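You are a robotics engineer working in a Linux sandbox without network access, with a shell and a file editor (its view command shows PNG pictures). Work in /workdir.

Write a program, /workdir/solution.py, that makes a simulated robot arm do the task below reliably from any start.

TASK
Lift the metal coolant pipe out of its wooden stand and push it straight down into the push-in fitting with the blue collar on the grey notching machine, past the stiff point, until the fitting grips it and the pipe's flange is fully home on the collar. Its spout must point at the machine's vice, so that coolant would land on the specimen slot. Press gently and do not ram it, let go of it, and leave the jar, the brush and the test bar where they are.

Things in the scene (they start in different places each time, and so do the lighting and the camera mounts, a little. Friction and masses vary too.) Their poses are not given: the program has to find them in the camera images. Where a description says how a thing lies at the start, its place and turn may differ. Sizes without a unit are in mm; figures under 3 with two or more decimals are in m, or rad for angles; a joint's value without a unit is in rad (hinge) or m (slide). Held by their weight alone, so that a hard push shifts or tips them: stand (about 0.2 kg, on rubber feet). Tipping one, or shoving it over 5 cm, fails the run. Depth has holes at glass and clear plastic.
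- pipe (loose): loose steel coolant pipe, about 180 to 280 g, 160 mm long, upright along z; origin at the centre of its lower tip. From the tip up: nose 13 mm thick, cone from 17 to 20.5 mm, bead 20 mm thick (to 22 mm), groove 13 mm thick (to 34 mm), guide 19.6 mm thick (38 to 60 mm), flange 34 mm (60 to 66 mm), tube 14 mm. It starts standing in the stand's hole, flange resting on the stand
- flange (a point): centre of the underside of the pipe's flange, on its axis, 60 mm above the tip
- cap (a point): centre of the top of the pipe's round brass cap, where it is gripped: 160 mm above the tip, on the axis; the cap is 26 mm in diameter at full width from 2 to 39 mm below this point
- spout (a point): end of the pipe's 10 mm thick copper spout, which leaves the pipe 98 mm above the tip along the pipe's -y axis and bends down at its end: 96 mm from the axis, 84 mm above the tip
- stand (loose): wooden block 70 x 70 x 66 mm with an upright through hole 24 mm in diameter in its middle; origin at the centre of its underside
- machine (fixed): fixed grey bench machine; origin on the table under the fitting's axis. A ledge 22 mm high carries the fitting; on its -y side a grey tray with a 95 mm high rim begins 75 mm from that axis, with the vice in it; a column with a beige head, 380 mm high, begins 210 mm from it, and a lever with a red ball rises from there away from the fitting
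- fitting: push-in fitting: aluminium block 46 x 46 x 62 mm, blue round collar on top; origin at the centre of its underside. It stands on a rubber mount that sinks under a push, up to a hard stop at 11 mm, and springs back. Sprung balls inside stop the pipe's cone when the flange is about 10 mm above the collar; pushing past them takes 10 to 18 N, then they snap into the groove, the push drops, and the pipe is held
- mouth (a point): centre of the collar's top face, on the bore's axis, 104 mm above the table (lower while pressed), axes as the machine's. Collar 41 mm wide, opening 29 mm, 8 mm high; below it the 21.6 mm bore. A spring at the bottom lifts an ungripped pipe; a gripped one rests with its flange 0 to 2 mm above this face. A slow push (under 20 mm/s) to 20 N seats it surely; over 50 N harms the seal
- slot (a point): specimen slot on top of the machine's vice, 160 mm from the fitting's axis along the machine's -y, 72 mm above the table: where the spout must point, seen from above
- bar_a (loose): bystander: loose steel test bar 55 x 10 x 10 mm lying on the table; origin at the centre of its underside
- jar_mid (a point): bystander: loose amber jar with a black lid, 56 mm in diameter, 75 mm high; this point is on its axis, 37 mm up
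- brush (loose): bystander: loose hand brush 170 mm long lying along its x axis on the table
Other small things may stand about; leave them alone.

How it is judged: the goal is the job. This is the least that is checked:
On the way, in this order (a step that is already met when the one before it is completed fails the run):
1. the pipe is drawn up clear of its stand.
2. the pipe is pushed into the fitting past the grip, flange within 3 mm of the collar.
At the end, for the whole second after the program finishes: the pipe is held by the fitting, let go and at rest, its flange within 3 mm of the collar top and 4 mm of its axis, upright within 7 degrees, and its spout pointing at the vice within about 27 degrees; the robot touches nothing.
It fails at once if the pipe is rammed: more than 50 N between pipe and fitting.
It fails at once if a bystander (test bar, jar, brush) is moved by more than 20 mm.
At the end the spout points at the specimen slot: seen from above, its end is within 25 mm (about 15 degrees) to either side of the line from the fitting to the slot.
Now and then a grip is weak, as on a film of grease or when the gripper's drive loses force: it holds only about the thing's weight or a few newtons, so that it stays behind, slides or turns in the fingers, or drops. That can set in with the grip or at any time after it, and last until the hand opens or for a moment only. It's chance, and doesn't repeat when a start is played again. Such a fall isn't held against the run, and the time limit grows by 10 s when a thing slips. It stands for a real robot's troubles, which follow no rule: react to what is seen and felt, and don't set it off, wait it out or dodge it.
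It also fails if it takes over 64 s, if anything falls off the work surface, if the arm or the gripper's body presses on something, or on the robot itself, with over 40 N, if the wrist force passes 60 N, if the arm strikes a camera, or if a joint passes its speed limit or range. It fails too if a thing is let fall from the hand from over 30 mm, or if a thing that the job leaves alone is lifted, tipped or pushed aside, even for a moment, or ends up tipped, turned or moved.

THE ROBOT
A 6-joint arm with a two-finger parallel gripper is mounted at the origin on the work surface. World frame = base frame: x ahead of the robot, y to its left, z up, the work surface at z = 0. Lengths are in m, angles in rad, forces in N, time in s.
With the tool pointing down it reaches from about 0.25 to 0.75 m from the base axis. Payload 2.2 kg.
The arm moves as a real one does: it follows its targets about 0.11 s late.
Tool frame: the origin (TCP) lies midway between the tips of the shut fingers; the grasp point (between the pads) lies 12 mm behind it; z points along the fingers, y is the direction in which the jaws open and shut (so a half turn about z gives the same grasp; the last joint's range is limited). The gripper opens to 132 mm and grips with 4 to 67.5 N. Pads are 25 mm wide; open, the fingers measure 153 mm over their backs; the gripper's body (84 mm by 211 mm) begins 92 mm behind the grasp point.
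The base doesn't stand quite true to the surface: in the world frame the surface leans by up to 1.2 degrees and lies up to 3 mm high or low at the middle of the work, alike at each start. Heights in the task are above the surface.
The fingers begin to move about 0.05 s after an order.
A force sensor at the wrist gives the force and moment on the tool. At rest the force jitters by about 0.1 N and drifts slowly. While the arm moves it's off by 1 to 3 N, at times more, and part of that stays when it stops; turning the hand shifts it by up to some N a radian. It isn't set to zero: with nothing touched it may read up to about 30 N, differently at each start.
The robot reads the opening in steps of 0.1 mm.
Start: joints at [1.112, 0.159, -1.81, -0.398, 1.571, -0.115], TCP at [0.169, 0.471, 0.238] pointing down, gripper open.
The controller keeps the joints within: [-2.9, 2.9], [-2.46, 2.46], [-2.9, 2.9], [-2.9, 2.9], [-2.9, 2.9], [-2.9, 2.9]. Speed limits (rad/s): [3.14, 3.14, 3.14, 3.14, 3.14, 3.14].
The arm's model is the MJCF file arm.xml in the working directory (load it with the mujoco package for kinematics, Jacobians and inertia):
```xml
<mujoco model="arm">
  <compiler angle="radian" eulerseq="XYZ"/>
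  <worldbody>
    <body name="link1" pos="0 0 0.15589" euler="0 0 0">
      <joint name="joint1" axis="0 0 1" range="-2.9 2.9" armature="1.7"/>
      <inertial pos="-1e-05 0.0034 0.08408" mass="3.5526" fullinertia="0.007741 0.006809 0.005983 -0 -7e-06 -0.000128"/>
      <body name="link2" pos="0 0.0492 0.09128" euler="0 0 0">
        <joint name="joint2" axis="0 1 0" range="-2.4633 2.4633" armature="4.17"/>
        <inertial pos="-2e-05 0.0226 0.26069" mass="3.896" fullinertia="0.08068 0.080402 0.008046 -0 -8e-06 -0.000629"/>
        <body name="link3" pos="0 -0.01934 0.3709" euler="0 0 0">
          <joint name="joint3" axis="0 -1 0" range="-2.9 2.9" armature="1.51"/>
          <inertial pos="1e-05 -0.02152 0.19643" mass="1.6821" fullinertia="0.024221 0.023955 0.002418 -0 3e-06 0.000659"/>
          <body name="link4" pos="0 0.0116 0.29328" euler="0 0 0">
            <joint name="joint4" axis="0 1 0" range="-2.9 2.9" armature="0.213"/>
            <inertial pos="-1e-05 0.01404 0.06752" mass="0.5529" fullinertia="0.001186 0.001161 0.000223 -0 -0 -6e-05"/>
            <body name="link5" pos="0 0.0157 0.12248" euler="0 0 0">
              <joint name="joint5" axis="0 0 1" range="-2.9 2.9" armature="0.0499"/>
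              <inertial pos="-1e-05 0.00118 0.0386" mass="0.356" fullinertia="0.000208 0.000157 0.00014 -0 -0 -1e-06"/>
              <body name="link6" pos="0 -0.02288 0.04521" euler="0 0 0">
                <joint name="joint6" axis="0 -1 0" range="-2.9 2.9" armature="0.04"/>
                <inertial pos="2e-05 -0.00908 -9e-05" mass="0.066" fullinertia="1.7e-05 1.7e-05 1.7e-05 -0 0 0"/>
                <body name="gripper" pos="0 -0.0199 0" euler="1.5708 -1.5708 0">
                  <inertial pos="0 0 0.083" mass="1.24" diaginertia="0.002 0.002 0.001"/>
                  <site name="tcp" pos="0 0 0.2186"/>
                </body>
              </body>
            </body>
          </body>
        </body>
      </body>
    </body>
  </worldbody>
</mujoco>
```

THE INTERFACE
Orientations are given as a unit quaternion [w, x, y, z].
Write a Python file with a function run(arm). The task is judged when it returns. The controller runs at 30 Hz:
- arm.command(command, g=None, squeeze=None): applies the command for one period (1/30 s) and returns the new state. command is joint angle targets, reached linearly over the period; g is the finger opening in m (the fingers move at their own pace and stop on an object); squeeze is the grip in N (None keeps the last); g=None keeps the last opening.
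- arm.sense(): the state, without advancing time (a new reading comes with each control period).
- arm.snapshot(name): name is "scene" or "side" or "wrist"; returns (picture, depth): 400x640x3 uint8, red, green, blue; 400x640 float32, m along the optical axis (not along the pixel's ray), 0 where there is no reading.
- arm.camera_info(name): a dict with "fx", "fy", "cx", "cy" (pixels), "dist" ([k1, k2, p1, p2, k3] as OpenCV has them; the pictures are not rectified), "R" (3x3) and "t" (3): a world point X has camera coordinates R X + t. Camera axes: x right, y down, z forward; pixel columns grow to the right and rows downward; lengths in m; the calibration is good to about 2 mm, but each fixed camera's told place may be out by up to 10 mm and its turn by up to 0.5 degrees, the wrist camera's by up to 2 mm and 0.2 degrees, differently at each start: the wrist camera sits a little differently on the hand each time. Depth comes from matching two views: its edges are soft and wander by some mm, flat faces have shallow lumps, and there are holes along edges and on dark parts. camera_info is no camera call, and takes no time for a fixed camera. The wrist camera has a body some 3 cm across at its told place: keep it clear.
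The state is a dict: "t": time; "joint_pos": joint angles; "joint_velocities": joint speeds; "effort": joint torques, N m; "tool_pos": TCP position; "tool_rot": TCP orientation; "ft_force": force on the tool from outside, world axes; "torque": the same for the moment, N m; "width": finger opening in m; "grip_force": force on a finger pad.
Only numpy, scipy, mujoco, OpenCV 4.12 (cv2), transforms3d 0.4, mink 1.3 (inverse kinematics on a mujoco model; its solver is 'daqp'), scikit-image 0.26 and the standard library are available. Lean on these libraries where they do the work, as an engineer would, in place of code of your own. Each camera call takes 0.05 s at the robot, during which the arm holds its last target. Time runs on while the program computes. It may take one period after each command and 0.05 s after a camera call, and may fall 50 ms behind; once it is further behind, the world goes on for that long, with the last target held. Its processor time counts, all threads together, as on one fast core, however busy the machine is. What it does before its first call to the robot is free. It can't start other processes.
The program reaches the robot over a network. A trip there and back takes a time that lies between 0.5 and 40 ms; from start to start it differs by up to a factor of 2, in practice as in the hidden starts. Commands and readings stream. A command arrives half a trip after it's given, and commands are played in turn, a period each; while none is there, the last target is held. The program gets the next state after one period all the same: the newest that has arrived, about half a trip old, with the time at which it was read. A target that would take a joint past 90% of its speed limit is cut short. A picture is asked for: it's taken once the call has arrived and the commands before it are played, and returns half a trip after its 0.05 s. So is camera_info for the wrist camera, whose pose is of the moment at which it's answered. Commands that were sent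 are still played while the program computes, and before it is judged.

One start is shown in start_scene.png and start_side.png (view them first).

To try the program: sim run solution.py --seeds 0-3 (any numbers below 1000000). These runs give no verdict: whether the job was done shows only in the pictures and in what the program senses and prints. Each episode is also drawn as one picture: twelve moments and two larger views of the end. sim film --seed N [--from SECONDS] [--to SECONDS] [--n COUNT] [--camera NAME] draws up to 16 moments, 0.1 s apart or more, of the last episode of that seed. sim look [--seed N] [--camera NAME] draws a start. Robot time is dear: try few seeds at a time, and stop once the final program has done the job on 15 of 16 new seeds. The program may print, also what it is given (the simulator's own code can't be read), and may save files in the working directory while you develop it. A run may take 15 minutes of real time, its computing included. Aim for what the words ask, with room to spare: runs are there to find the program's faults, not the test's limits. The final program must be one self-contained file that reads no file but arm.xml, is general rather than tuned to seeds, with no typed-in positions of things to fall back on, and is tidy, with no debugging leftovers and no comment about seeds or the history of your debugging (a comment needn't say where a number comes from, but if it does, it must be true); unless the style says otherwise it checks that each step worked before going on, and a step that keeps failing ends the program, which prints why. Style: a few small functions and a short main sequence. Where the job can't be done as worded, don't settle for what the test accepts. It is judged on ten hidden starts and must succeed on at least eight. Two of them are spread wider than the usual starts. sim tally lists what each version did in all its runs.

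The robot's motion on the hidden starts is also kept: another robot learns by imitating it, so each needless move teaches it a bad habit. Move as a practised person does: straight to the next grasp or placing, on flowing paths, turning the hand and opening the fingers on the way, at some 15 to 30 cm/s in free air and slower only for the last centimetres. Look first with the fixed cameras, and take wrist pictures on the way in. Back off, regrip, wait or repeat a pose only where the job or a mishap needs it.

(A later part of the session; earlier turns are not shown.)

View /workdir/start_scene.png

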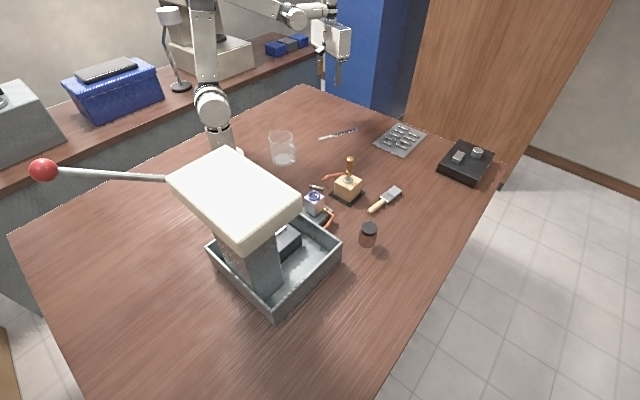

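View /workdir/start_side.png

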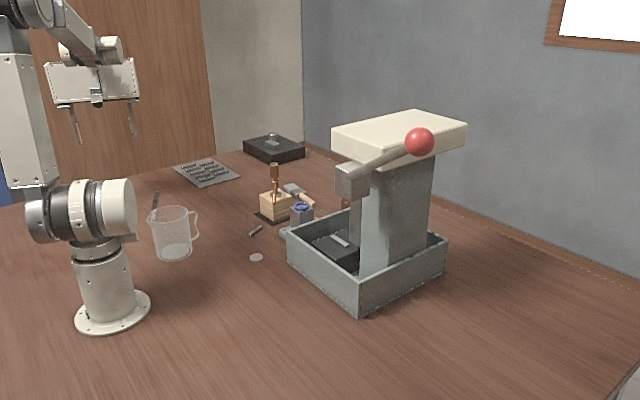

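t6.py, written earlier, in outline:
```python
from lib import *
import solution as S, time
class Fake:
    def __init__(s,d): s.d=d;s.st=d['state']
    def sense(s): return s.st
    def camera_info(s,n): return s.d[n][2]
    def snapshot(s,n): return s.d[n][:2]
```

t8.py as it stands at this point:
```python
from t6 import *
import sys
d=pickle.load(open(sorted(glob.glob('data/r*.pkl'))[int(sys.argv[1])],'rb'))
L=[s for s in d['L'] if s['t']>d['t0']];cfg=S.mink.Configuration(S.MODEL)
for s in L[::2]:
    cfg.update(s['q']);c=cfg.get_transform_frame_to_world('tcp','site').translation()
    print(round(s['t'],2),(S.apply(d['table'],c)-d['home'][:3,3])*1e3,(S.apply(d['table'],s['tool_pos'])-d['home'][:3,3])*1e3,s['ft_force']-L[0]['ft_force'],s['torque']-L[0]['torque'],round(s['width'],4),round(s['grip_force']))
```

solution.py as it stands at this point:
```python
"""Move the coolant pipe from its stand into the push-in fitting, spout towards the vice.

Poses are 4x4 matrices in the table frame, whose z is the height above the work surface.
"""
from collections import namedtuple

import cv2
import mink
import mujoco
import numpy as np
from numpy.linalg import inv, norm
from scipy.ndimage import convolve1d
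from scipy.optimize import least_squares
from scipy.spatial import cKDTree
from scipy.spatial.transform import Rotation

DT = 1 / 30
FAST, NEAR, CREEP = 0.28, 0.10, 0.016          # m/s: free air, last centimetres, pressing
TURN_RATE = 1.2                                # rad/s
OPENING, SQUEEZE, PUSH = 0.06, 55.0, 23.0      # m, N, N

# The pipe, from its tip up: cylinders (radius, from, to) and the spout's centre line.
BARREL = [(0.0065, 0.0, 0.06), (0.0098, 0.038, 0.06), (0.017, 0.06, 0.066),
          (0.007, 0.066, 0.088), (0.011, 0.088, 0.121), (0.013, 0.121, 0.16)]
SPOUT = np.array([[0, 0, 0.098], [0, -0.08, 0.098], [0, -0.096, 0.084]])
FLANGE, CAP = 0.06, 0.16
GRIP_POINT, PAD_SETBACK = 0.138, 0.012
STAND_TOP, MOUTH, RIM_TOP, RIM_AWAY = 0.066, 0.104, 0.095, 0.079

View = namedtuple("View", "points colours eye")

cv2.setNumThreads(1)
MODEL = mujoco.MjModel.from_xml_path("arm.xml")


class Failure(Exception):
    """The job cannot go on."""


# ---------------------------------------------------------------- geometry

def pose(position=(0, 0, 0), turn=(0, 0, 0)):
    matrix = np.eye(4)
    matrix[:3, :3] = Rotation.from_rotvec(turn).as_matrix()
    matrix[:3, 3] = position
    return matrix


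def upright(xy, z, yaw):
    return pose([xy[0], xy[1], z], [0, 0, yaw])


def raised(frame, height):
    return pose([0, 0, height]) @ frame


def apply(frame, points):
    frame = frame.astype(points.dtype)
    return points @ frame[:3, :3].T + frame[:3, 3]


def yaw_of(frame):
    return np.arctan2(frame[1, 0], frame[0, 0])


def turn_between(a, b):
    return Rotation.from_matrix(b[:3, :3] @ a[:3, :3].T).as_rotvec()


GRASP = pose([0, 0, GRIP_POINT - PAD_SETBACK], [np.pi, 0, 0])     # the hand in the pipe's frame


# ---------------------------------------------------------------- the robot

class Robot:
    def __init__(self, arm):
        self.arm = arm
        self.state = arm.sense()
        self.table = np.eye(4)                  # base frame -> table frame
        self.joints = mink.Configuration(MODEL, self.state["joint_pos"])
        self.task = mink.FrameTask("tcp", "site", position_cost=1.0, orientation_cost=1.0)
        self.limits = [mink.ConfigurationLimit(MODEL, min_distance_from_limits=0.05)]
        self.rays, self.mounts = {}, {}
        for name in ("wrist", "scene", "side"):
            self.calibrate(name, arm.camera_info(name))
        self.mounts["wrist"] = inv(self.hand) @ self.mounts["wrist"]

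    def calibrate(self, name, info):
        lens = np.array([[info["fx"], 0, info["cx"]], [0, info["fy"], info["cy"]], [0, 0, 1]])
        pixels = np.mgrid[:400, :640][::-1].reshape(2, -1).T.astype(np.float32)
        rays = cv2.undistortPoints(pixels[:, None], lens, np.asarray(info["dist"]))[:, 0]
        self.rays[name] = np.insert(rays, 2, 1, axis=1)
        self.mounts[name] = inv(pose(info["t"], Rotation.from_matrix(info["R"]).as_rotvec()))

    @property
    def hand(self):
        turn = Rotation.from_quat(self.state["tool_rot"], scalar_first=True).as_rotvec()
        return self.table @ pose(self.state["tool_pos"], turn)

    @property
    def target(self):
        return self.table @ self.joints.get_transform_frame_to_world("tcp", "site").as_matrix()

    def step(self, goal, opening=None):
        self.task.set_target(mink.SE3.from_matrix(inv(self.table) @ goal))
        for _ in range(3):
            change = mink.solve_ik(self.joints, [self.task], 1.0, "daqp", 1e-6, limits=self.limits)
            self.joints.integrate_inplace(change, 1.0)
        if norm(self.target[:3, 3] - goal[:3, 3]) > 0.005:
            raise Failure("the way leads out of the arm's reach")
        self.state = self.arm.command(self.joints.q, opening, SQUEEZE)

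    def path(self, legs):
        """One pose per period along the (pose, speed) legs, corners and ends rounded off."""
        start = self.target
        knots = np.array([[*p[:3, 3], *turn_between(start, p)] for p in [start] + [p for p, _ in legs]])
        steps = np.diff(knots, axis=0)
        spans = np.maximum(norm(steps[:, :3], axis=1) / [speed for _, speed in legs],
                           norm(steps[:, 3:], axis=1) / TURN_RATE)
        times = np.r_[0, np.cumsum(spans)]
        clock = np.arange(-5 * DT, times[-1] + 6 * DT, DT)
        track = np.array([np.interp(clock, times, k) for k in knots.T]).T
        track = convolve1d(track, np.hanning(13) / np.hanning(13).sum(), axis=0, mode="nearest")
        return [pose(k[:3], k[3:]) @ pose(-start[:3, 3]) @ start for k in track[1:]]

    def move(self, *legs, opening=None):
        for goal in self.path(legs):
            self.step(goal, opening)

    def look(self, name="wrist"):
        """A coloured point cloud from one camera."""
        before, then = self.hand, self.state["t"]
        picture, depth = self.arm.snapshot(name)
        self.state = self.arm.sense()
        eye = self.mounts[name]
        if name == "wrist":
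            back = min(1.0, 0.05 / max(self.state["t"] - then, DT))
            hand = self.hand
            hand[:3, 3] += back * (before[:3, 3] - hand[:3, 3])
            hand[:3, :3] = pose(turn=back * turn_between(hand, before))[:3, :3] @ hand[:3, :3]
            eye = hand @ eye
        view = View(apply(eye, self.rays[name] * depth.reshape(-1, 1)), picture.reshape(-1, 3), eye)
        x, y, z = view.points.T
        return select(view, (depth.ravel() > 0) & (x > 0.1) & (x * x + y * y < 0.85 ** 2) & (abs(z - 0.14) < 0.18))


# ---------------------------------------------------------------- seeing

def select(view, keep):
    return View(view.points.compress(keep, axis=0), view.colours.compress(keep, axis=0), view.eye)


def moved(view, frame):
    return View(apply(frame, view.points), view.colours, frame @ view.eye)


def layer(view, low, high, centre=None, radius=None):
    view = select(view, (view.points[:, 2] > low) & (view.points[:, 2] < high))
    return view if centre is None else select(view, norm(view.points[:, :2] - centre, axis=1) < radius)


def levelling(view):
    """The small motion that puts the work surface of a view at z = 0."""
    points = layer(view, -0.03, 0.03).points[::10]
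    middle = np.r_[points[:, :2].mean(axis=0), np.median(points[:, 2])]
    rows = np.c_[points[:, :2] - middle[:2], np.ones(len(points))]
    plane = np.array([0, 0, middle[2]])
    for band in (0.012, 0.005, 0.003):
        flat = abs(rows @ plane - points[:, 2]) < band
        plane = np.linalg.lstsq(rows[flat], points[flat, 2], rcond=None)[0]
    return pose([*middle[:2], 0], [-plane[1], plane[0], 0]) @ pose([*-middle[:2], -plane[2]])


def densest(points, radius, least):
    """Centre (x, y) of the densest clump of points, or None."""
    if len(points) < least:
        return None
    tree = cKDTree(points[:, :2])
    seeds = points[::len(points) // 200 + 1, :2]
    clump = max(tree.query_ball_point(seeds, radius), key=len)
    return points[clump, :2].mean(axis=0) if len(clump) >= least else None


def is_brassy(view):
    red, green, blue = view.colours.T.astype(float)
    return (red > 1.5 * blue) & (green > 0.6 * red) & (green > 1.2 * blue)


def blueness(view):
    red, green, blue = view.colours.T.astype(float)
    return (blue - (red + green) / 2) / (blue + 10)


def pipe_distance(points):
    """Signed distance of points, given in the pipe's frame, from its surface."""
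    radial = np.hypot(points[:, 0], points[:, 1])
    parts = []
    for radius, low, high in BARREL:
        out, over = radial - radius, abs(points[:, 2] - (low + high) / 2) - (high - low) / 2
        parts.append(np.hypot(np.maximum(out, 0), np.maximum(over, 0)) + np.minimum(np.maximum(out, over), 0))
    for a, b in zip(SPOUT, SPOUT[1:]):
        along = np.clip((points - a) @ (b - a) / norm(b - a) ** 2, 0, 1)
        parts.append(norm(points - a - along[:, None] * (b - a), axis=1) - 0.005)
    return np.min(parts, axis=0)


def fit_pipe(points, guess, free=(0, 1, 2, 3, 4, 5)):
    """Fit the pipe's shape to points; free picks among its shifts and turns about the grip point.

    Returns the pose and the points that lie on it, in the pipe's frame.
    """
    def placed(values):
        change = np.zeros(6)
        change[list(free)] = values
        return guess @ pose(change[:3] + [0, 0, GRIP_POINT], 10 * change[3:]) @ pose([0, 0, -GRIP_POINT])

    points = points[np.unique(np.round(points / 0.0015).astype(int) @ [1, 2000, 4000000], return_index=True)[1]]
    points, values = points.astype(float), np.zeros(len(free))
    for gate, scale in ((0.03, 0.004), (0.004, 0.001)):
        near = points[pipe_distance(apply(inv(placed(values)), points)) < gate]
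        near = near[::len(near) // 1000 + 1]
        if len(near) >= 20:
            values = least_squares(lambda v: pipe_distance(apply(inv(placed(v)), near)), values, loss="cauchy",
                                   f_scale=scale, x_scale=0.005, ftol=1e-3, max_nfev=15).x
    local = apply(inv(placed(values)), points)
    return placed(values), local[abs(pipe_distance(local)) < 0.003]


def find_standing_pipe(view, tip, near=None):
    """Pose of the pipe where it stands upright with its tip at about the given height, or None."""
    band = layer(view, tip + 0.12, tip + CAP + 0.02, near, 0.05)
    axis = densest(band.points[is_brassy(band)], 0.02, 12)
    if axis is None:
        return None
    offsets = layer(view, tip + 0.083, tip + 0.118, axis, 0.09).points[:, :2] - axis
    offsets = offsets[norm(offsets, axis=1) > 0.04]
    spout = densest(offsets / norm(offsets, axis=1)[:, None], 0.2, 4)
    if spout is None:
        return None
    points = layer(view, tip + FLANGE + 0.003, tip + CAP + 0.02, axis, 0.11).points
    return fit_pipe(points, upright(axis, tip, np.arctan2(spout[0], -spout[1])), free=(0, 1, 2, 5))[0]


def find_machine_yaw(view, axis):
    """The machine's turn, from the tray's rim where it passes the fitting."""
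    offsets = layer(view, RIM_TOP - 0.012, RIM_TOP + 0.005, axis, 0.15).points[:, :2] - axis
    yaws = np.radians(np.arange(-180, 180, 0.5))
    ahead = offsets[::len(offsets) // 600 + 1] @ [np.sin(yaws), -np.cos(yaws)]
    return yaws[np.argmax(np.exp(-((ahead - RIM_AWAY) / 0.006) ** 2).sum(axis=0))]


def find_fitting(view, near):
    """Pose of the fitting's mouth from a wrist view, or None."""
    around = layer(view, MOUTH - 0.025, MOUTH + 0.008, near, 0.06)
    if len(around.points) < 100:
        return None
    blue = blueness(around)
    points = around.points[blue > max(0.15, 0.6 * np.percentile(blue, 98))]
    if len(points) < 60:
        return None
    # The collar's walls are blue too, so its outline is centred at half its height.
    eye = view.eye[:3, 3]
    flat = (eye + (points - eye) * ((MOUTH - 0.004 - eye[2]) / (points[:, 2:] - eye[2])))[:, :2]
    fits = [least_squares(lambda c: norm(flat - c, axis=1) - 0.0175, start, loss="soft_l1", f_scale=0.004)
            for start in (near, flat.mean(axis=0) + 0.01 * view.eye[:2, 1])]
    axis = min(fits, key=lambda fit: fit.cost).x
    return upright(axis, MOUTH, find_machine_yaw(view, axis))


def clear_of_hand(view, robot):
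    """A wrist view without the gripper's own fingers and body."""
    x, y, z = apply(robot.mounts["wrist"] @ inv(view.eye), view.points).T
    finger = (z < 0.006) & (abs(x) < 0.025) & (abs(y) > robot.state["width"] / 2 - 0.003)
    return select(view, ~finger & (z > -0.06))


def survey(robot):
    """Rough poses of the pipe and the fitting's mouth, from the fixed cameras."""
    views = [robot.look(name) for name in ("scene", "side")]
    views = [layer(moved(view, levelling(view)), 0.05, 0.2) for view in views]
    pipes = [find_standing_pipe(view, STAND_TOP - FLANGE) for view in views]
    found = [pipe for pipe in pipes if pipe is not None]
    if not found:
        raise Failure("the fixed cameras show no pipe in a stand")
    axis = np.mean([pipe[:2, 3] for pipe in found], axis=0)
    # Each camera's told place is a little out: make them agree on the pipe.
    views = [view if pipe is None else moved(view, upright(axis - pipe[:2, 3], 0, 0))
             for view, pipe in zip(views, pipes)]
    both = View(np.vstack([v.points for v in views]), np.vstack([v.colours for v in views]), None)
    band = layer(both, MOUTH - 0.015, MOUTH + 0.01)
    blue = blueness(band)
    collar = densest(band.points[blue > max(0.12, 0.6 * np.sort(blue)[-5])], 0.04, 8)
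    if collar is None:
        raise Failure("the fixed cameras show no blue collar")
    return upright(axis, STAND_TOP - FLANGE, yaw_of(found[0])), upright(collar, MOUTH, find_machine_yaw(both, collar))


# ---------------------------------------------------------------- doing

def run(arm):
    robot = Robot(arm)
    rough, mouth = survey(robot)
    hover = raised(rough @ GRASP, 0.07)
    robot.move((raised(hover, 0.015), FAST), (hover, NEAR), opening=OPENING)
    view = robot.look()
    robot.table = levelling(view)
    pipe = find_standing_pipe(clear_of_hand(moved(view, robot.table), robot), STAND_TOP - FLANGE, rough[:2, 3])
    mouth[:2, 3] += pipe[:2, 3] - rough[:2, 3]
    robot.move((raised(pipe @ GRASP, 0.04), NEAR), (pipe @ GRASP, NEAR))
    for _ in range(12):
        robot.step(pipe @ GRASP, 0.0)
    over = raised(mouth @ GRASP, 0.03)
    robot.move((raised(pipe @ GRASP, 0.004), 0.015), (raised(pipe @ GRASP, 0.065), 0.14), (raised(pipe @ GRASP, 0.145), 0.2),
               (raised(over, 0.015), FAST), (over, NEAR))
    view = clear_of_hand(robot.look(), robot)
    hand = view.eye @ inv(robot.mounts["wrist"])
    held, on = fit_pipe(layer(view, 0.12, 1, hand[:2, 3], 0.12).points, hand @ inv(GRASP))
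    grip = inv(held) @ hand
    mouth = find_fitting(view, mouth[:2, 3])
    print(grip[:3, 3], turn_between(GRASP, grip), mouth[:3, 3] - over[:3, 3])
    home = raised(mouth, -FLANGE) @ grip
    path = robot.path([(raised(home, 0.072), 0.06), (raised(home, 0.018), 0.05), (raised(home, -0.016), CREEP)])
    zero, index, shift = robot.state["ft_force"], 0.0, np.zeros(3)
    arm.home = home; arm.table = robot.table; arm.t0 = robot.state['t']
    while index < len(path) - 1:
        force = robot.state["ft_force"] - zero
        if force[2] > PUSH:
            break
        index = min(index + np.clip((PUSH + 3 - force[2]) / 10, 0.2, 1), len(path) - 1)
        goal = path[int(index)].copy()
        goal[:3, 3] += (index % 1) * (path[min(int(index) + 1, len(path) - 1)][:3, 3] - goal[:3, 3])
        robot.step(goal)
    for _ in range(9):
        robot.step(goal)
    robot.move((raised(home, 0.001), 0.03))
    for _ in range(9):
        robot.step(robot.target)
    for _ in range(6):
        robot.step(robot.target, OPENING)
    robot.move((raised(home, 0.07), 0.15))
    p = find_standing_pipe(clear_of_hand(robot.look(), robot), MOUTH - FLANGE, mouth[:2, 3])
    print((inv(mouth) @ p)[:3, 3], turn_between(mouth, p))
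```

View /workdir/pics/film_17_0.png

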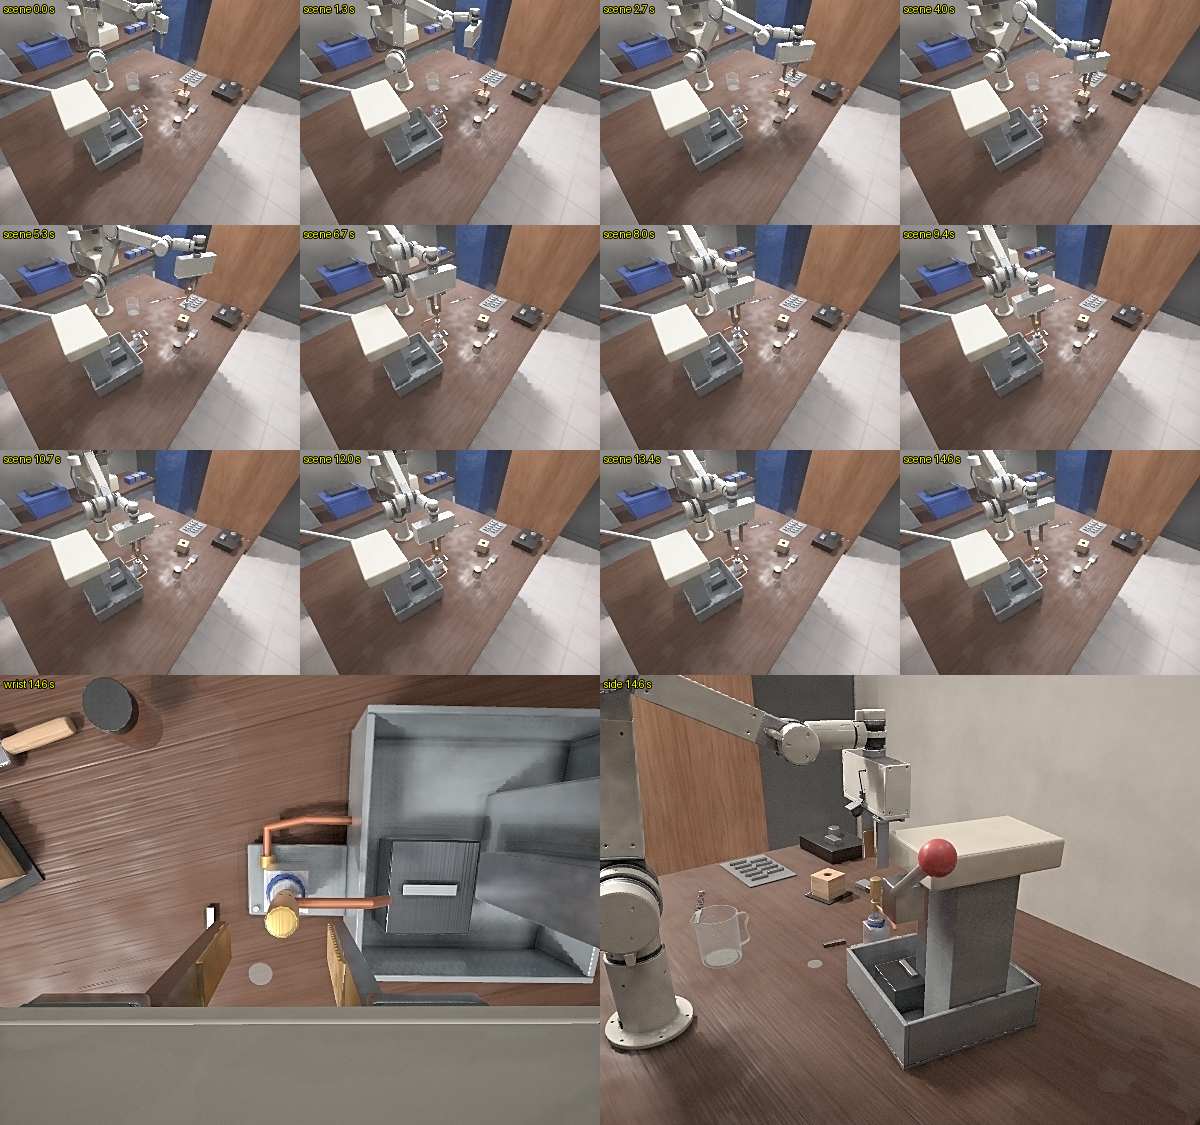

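```bash
cd /workdir; python - <<'E'
s=open('base.py').read()
s=s.replace("0.06, 55.0, 23.0 ","0.06, 55.0, 20.0 ")
s=s.replace('''    """The job cannot go on."""
''','''    """The job cannot go on."""


class Slip(Exception):
    """The grip did not hold."""
''')
s=s.replace('''    def move(self, *legs, opening=None):
        for goal in self.path(legs):
            self.step(goal, opening)
''','''    def move(self, *legs, opening=None, check=None):
        for goal in self.path(legs):
            self.step(goal, opening)
            if check:
                check(self)
''')
s+='''

def find_held_pipe(view, robot, grip):
    """The hand's pose in the pipe's frame, starting from the last known one."""
    hand = view.eye @ inv(robot.mounts["wrist"])
    guess = hand @ inv(grip)
    points = layer(view, MOUTH + 0.015, 1.0, guess[:2, 3], 0.13).points
    fits = [fit_pipe(points, raised(guess, -drop)) for drop in (0.0, 0.018)]
    pipe, surface = max(fits, key=lambda fit: len(fit[1]))
    if len(surface) < 500:
        raise Failure("the fingers hold something, but the wrist camera shows no pipe in them")
    return inv(pipe) @ hand


# ---------------------------------------------------------------- doing

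def check_hold(robot):
    if robot.state["width"] < 0.02:
        raise Slip("the pipe left the fingers")


def approach(robot, rough):
    """Go over the pipe, and measure it and the work surface with the wrist camera."""
    hover = raised(rough @ GRASP, 0.07)
    robot.move((raised(hover, 0.012), FAST), (hover, NEAR), opening=OPENING)
    view = robot.look()
    robot.table = levelling(view)
    pipe = find_standing_pipe(clear_of_hand(moved(view, robot.table), robot), rough[2, 3], rough[:2, 3])
    if pipe is None:
        raise Failure("the wrist camera shows no pipe in the stand")
    return pipe


def grasp(robot, pipe):
    goal = pipe @ GRASP
    robot.move((raised(goal, 0.04), NEAR), (goal, NEAR), opening=0.042)
    for _ in range(30):
        robot.step(goal, 0.0)
        if robot.state["grip_force"] > 0.8 * SQUEEZE:
            return check_hold(robot)
    raise Slip("the fingers do not squeeze")


def carry(robot, mouth):
    """Draw the pipe straight up out of the stand and swing it over the fitting."""
    start, over = robot.target, raised(mouth @ GRASP, HOVER)
    top = raised(start, over[2, 3] + 0.012 - start[2, 3])
    robot.move((raised(start, 0.004), CREEP), (raised(start, STAND_TOP), 0.14), (top, 0.2),
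               (raised(over, 0.012), FAST), (over, NEAR), check=check_hold)


def press(robot, home):
    """Push the pipe down to the hand pose home and on until the push is firm, yielding sideways.

    Returns False if its nose is blocked before it is in the bore.
    """
    gap = robot.target[2, 3] - home[2, 3]
    legs = [(raised(home, height), 0.055) for height in (FLANGE + 0.014, 0.018) if height < gap]
    path = robot.path(legs + [(raised(home, -0.018), CREEP)])
    zero, index, shift, peak = robot.state["ft_force"], 0.0, np.zeros(3), 0.0
    while index < len(path) - 1:
        whole, part = int(index), index % 1
        goal = path[whole].copy()
        goal[:3, 3] += part * (path[whole + 1] - goal)[:3, 3] + shift
        robot.step(goal)
        check_hold(robot)
        force, gap = robot.state["ft_force"] - zero, robot.hand[2, 3] - home[2, 3]
        peak = max(peak, force[2])
        if gap > 0.022 and force[2] > 7:
            return False
        if force[2] > (PUSH if gap < -0.007 else PUSH + 10):
            return True
        if gap < -0.015 or (gap < -0.002 and peak < 6):
            break
        shift[:2] += 0.001 * DT * (force[:2] - np.clip(force[:2], -2.5, 2.5))
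        index += np.clip((PUSH - force[2]) / 12, 0.25, 1)
    raise Slip("the fingers slid down the cap")


def insert(robot, mouth):
    """Line the held pipe up with the fitting, press it home and take the push off again."""
    grip = GRASP
    for _ in range(TRIES):
        if robot.hand[2, 3] > (mouth @ grip)[2, 3]:
            view = clear_of_hand(robot.look(), robot)
            check_hold(robot)
            grip = find_held_pipe(view, robot, grip)
            mouth = find_fitting(view, mouth[:2, 3])
        home = raised(mouth, -FLANGE) @ grip
        robot.arm.home = home; robot.arm.table = robot.table; robot.arm.t0 = robot.state['t']; print(grip[:3, 3], turn_between(GRASP, grip), mouth[:2, 3] - robot.target[:2, 3])  # DBG
        if press(robot, home):
            robot.move((raised(robot.target, robot.hand[2, 3] + MOUNT_TRAVEL - robot.target[2, 3]), 0.04))
            return mouth
        print("The nose is blocked: lifting the pipe to look again.")
        robot.move((raised(home, FLANGE + HOVER), NEAR), check=check_hold)
    raise Failure("the pipe does not enter the fitting")


def let_go(robot):
    """Open the fingers and draw them up past the cap."""
    here = robot.target
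    for _ in range(30):
        robot.step(here, OPENING)
        if robot.state["width"] > 0.036:
            return robot.move((raised(here, 0.06), 0.15))
    raise Failure("the fingers do not open")


def relocate(robot, stand, mouth):
    """Find the pipe again after letting go: in the fitting or in its stand."""
    view = clear_of_hand(robot.look(), robot)
    for place, tip in ((mouth, MOUTH - FLANGE), (stand, STAND_TOP - FLANGE)):
        pipe = find_standing_pipe(view, tip, place[:2, 3])
        if pipe is not None:
            return pipe
    raise Failure("the pipe is neither in the fitting nor in its stand")


def in_fitting(pipe, mouth):
    return norm(pipe[:2, 3] - mouth[:2, 3]) < 0.015


def is_home(pipe, mouth):
    gap = pipe[2, 3] + FLANGE - MOUTH
    print('home?', gap, (pipe - mouth)[:2, 3], turn_between(mouth, pipe))  # DBG
    return in_fitting(pipe, mouth) and abs(gap + 0.002) < 0.005 and norm(turn_between(mouth, pipe)) < 0.14


def fit_the_pipe(robot):
    rough, mouth = survey(robot)
    pipe = stand = approach(robot, rough)
    mouth[:2, 3] += pipe[:2, 3] - rough[:2, 3]          # takes out the fixed cameras' common error
    for _ in range(TRIES):
        try:
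            grasp(robot, pipe)
            if not in_fitting(pipe, mouth):
                carry(robot, mouth)
            mouth[:] = insert(robot, mouth)
        except Slip as slip:
            print(f"Slip: {slip}.", robot.state['t'])
        let_go(robot)
        pipe = relocate(robot, stand, mouth)
        if is_home(pipe, mouth):
            return
    raise Failure(f"the pipe is not home after {TRIES} tries")


def run(arm):
    try:
        fit_the_pipe(Robot(arm))
        print("Done: the pipe is home in the fitting, its spout towards the vice.")
    except Failure as failure:
        print(f"Stopped: {failure}.")
'''
s=s.replace("# The pipe, from","HOVER, TRIES = 0.03, 4                         # the tip's height over the mouth for a look\n\n# The pipe, from").replace("\n\nHOVER","\nHOVER")
s=s.replace("View = named","MOUNT_TRAVEL = 0.011\n\nView = named").replace("\n\nMOUNT_T","\nMOUNT_T")
s=s.replace("    if len(around.points) < 100:\n        return None\n","").replace("""    if len(points) < 60:
        return None
""","""    if len(points) < 60:
        raise Failure("the wrist camera shows no blue collar")
""")
open('solution.py','w').write(s)
E
cat solution.py harness.txt > dbg.py; sim run dbg.py --seeds 2-9 | grep -v drawn
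```

```text
seed 2: ran (14.37 s, 0.06 s of it while the program computed)
  peaks (forces smoothed over 0.04 s; joint_speed as a share of its limit): {'wrist_N': 21.8, 'joint_speed': 0.34}
  printed:
    [ 0.     -0.0002  0.1264] [-0.0064  0.0056  0.0005] [-0.0053 -0.0005]
    home? -0.003004968315243259 [ 0.0001 -0.0009] [ 0.      0.     -0.0107]
    Done: the pipe is home in the fitting, its spout towards the vice.
    data/r1799218431.58.pkl
seed 3: ran (13.12 s, 0.27 s of it while the program computed)
  peaks (forces smoothed over 0.04 s; joint_speed as a share of its limit): {'wrist_N': 21.58, 'joint_speed': 0.39}
  printed:
    [ 0.0004 -0.0005  0.1266] [-0.0015  0.0034  0.0025] [-0.0015 -0.0056]
    home? -0.002067882633094667 [ 0.0001 -0.0004] [ 0.      0.     -0.0009]
    Done: the pipe is home in the fitting, its spout towards the vice.
    data/r1799218428.20.pkl
seed 4: ran (13.15 s, 0.11 s of it while the program computed)
  peaks (forces smoothed over 0.04 s; joint_speed as a share of its limit): {'wrist_N': 22.01, 'joint_speed': 0.27}
  printed:
    [-0.     -0.0003  0.1266] [-0.0018  0.0057  0.0009] [0.001  0.0035]
    home? -0.0012944673947656443 [-0.0011  0.    ] [0.     0.     0.0018]
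    Done: the pipe is home in the fitting, its spout towards the vice.
    data/r1799218429.52.pkl
seed 5: ran (13.42 s, 0.05 s of it while the program computed)
  peaks (forces smoothed over 0.04 s; joint_speed as a share of its limit): {'wrist_N': 21.84, 'joint_speed': 0.5}
  printed:
    [0.0003 0.0001 0.1265] [-0.0045  0.0044  0.0039] [-0.0017  0.0071]
    home? -0.002068853858596467 [-0.0005  0.0006] [0.     0.     0.0021]
    Done: the pipe is home in the fitting, its spout towards the vice.
    data/r1799218431.29.pkl
seed 6: ran (13.45 s, 0.25 s of it while the program computed)
  peaks (forces smoothed over 0.04 s; joint_speed as a share of its limit): {'wrist_N': 22.71, 'joint_speed': 0.19}
  printed:
    [-0.     -0.      0.1263] [-0.0024  0.0047  0.0085] [ 0.0065 -0.0008]
    home? -0.0018219401146072484 [-0.0016 -0.0003] [0.     0.     0.0113]
    Done: the pipe is home in the fitting, its spout towards the vice.
    data/r1799218452.01.pkl
seed 7: ran (13.27 s, 0.05 s of it while the program computed)
  peaks (forces smoothed over 0.04 s; joint_speed as a share of its limit): {'wrist_N': 22.9, 'joint_speed': 0.2}
  printed:
    [ 0.0001 -0.0007  0.1264] [0.0023 0.0085 0.0026] [-0.0014  0.0039]
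    home? -0.002116664578879504 [-0.0005  0.0004] [0.     0.     0.0003]
    Done: the pipe is home in the fitting, its spout towards the vice.
    data/r1799218453.26.pkl
seed 8: ran (13.78 s, 0.18 s of it while the program computed)
  peaks (forces smoothed over 0.04 s; joint_speed as a share of its limit): {'wrist_N': 23.89, 'joint_speed': 0.39}
  printed:
    [ 0.0004 -0.001   0.1264] [-0.0004  0.0092  0.0019] [-0.0016  0.0044]
    home? -0.00265516936670028 [-0.0016 -0.0011] [ 0.     0.    -0.004]
    Done: the pipe is home in the fitting, its spout towards the vice.
    data/r1799218455.60.pkl
seed 9: ran (14.11 s, 0.28 s of it while the program computed)
  peaks (forces smoothed over 0.04 s; joint_speed as a share of its limit): {'wrist_N': 20.64, 'joint_speed': 0.29}
  printed:
    [-0.      0.0003  0.1261] [-0.0071  0.002   0.0041] [-0.001   0.0057]
    home? -0.002319496777939009 [-0.0011  0.0003] [0.     0.     0.0076]
    Done: the pipe is home in the fitting, its spout towards the vice.
    data/r1799218458.20.pkl
8 run
```

```bash
cd /workdir; cat > f1.txt <<'E'

_MODE = MODE
def _fault(s, q, g, squeeze):
    if not s.L: s.k = 0; s.on = False; s.done = False; s.n = 0; return q, g, squeeze
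    st = s.L[-1]
    if g is not None: s.g = g
    if st['grip_force'] > 40 and s.k == 0: s.k = len(s.L); s.z0 = st['tool_pos'].copy()
    if s.done or not s.k: return q, g, squeeze
    if g is not None and g > 0.03: s.done = True; return q, g, squeeze
    n = len(s.L) - s.k; far = np.linalg.norm((st['tool_pos'] - s.z0)[:2])
    if _MODE == 'push' and hasattr(s, 'home'): return q, g, 4.0
    if _MODE == 'latepush' and hasattr(s, 'home') and st['tool_pos'][2] < s.home[2, 3] - 0.0005: return q, g, 4.0
    if _MODE == 'stay' and n > 1: return q, (0.028 if st['tool_pos'][2] < s.z0[2] + 0.036 else 0.0), squeeze
    if _MODE == 'partial' and n > 1: return q, (0.028 if st['tool_pos'][2] < s.z0[2] + 0.008 and far < 0.02 else 0.0), squeeze
    if _MODE == 'weak' and n > 1: return q, g, 4.0
    if _MODE == 'drop' and far > FAR:
        s.n += 1
        return q, (0.034 if s.n < 7 else 0.0), squeeze
    if _MODE == 'fallin' and hasattr(s, 'home') and st['tool_pos'][2] < s.home[2, 3] + 0.06:
        s.n += 1
        return q, (0.034 if s.n < 7 else 0.0), squeeze
    return q, g, squeeze
E
cat > inj.sh <<'E'
# usage: inj.sh mode seeds [far]
(cat solution.py harness.txt; sed "s/= MODE/= '$1'/; s/FAR/${3:-0.1}/" f1.txt) > dbg_$1.py; echo "== $1"; sim run dbg_$1.py --seeds $2
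E
sh inj.sh push 10; sh inj.sh stay 11; sh inj.sh partial 12; sh inj.sh fallin 13; sh inj.sh latepush 14
cat > t9.py <<'E'
from t6 import *
for f in sorted(glob.glob('data/r*.pkl'))[2:10]:
    L=pickle.load(open(f,'rb'))['L'];i=next(i for i,s in enumerate(L) if s['grip_force']>40)
    F=np.array([s['ft_force']-L[i-8]['ft_force'] for s in L[i:i+35]]);P=np.array([s['tool_pos']-L[i]['tool_pos'] for s in L[i:i+35]])
    print(round(L[i]['t'],2),abs(F).max(0),abs(P[P[:,2]<0.06]).max(0)*1e3)
E
python t9.py
```

```text
== push
seed 10: ran (17.98 s, 0.12 s of it while the program computed)
  peaks (forces smoothed over 0.04 s; joint_speed as a share of its limit): {'wrist_N': 25.76, 'joint_speed': 0.21}
  printed:
    [-0.0001 -0.0019  0.1263] [ 0.0078 -0.0003  0.0003] [0.0041 0.0039]
    Slip: the fingers slid down the cap. 10.8167
    home? 0.006528068704258663 [ 0.0007 -0.0035] [ 0.      0.     -0.0927]
    [0.    0.    0.126] [0. 0. 0.] [-0.0007  0.0035]
    home? -0.0022350084588528413 [0.0052 0.0037] [0.    0.    0.048]
    Done: the pipe is home in the fitting, its spout towards the vice.
    data/r1799218526.22.pkl
seed 10 drawn, picture: /workdir/pics/film_26_10.png
1 run
== stay
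seed 11: ran (18.18 s, 0.24 s of it while the program computed)
  peaks (forces smoothed over 0.04 s; joint_speed as a share of its limit): {'wrist_N': 21.75, 'joint_speed': 0.27}
  printed:
    Slip: the pipe left the fingers. 4.9
    home? -0.03818356315007125 [0.1061 0.3735] [ 0.      0.     -0.3762]
    [-0.0014  0.0002  0.1263] [-0.0012  0.0067  0.0015] [0.0023 0.0062]
    home? -0.0028839487526275825 [-0.0013  0.    ] [ 0.      0.     -0.0036]
    Done: the pipe is home in the fitting, its spout towards the vice.
    data/r1799218559.59.pkl
seed 11 drawn, picture: /workdir/pics/film_27_11.png
1 run
== partial
seed 12: ran (13.57 s, 0.07 s of it while the program computed)
  peaks (forces smoothed over 0.04 s; joint_speed as a share of its limit): {'wrist_N': 21.77, 'joint_speed': 0.29}
  printed:
    [-0.0015 -0.0005  0.1533] [-0.0176  0.0129  0.0009] [0.0001 0.0044]
    home? -0.0010179905714913645 [-0.0006 -0.0001] [0.     0.     0.0086]
    Done: the pipe is home in the fitting, its spout towards the vice.
    data/r1799218583.08.pkl
seed 12 drawn, picture: /workdir/pics/film_28_12.png
1 run
== fallin
seed 13: ran (15.24 s, 0.05 s of it while the program computed)
  peaks (forces smoothed over 0.04 s; joint_speed as a share of its limit): {'wrist_N': 24.66, 'joint_speed': 0.22}
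  printed:
    [0.0002 0.0007 0.1263] [-0.011  -0.0005  0.008 ] [-0.0007  0.0007]
    Slip: the pipe left the fingers. 7.3583
    home? 0.005780390813449679 [-0.0021 -0.0078] [ 0.      0.     -0.0803]
    [0.    0.    0.126] [0. 0. 0.] [0.0021 0.0078]
    home? -0.0036414856901321596 [-0.0021 -0.0053] [0.     0.     0.0113]
    Done: the pipe is home in the fitting, its spout towards the vice.
    data/r1799218614.24.pkl
seed 13 drawn, picture: /workdir/pics/film_29_13.png
1 run
== latepush
seed 14: ran (17.72 s)
  peaks (forces smoothed over 0.04 s; joint_speed as a share of its limit): {'wrist_N': 23.88, 'joint_speed': 0.34}
  printed:
    [0.0004 0.0002 0.1291] [-0.0049 -0.0006  0.0167] [-0.0031  0.0014]
    Slip: the fingers slid down the cap. 10.4417
    home? 0.00663747292064111 [-0.0004 -0.0091] [ 0.      0.     -0.0353]
    [0.    0.    0.126] [0. 0. 0.] [0.0004 0.0091]
    home? -0.0021759740128185073 [-0.0029 -0.002 ] [0.     0.     0.0256]
    Done: the pipe is home in the fitting, its spout towards the vice.
    data/r1799218665.98.pkl
seed 14 drawn, picture: /workdir/pics/film_30_14.png
1 run
3.76 [3.74 2.19 5.66] [ 4.84  0.99 57.84]
3.74 [2.08 1.24 4.26] [ 4.75  0.58 58.16]
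3.93 [4.11 1.   4.15] [ 5.22  0.32 57.78]
3.99 [3.41 2.23 4.59] [ 3.63  2.2  58.56]
3.77 [2.27 2.54 4.47] [ 4.52  1.68 56.87]
3.46 [1.84 1.69 4.63] [ 4.23  1.59 58.46]
3.96 [1.76 1.02 4.34] [ 4.28  0.51 58.65]
4.2 [2.45 1.6  4.75] [ 4.4   0.75 59.93]
```

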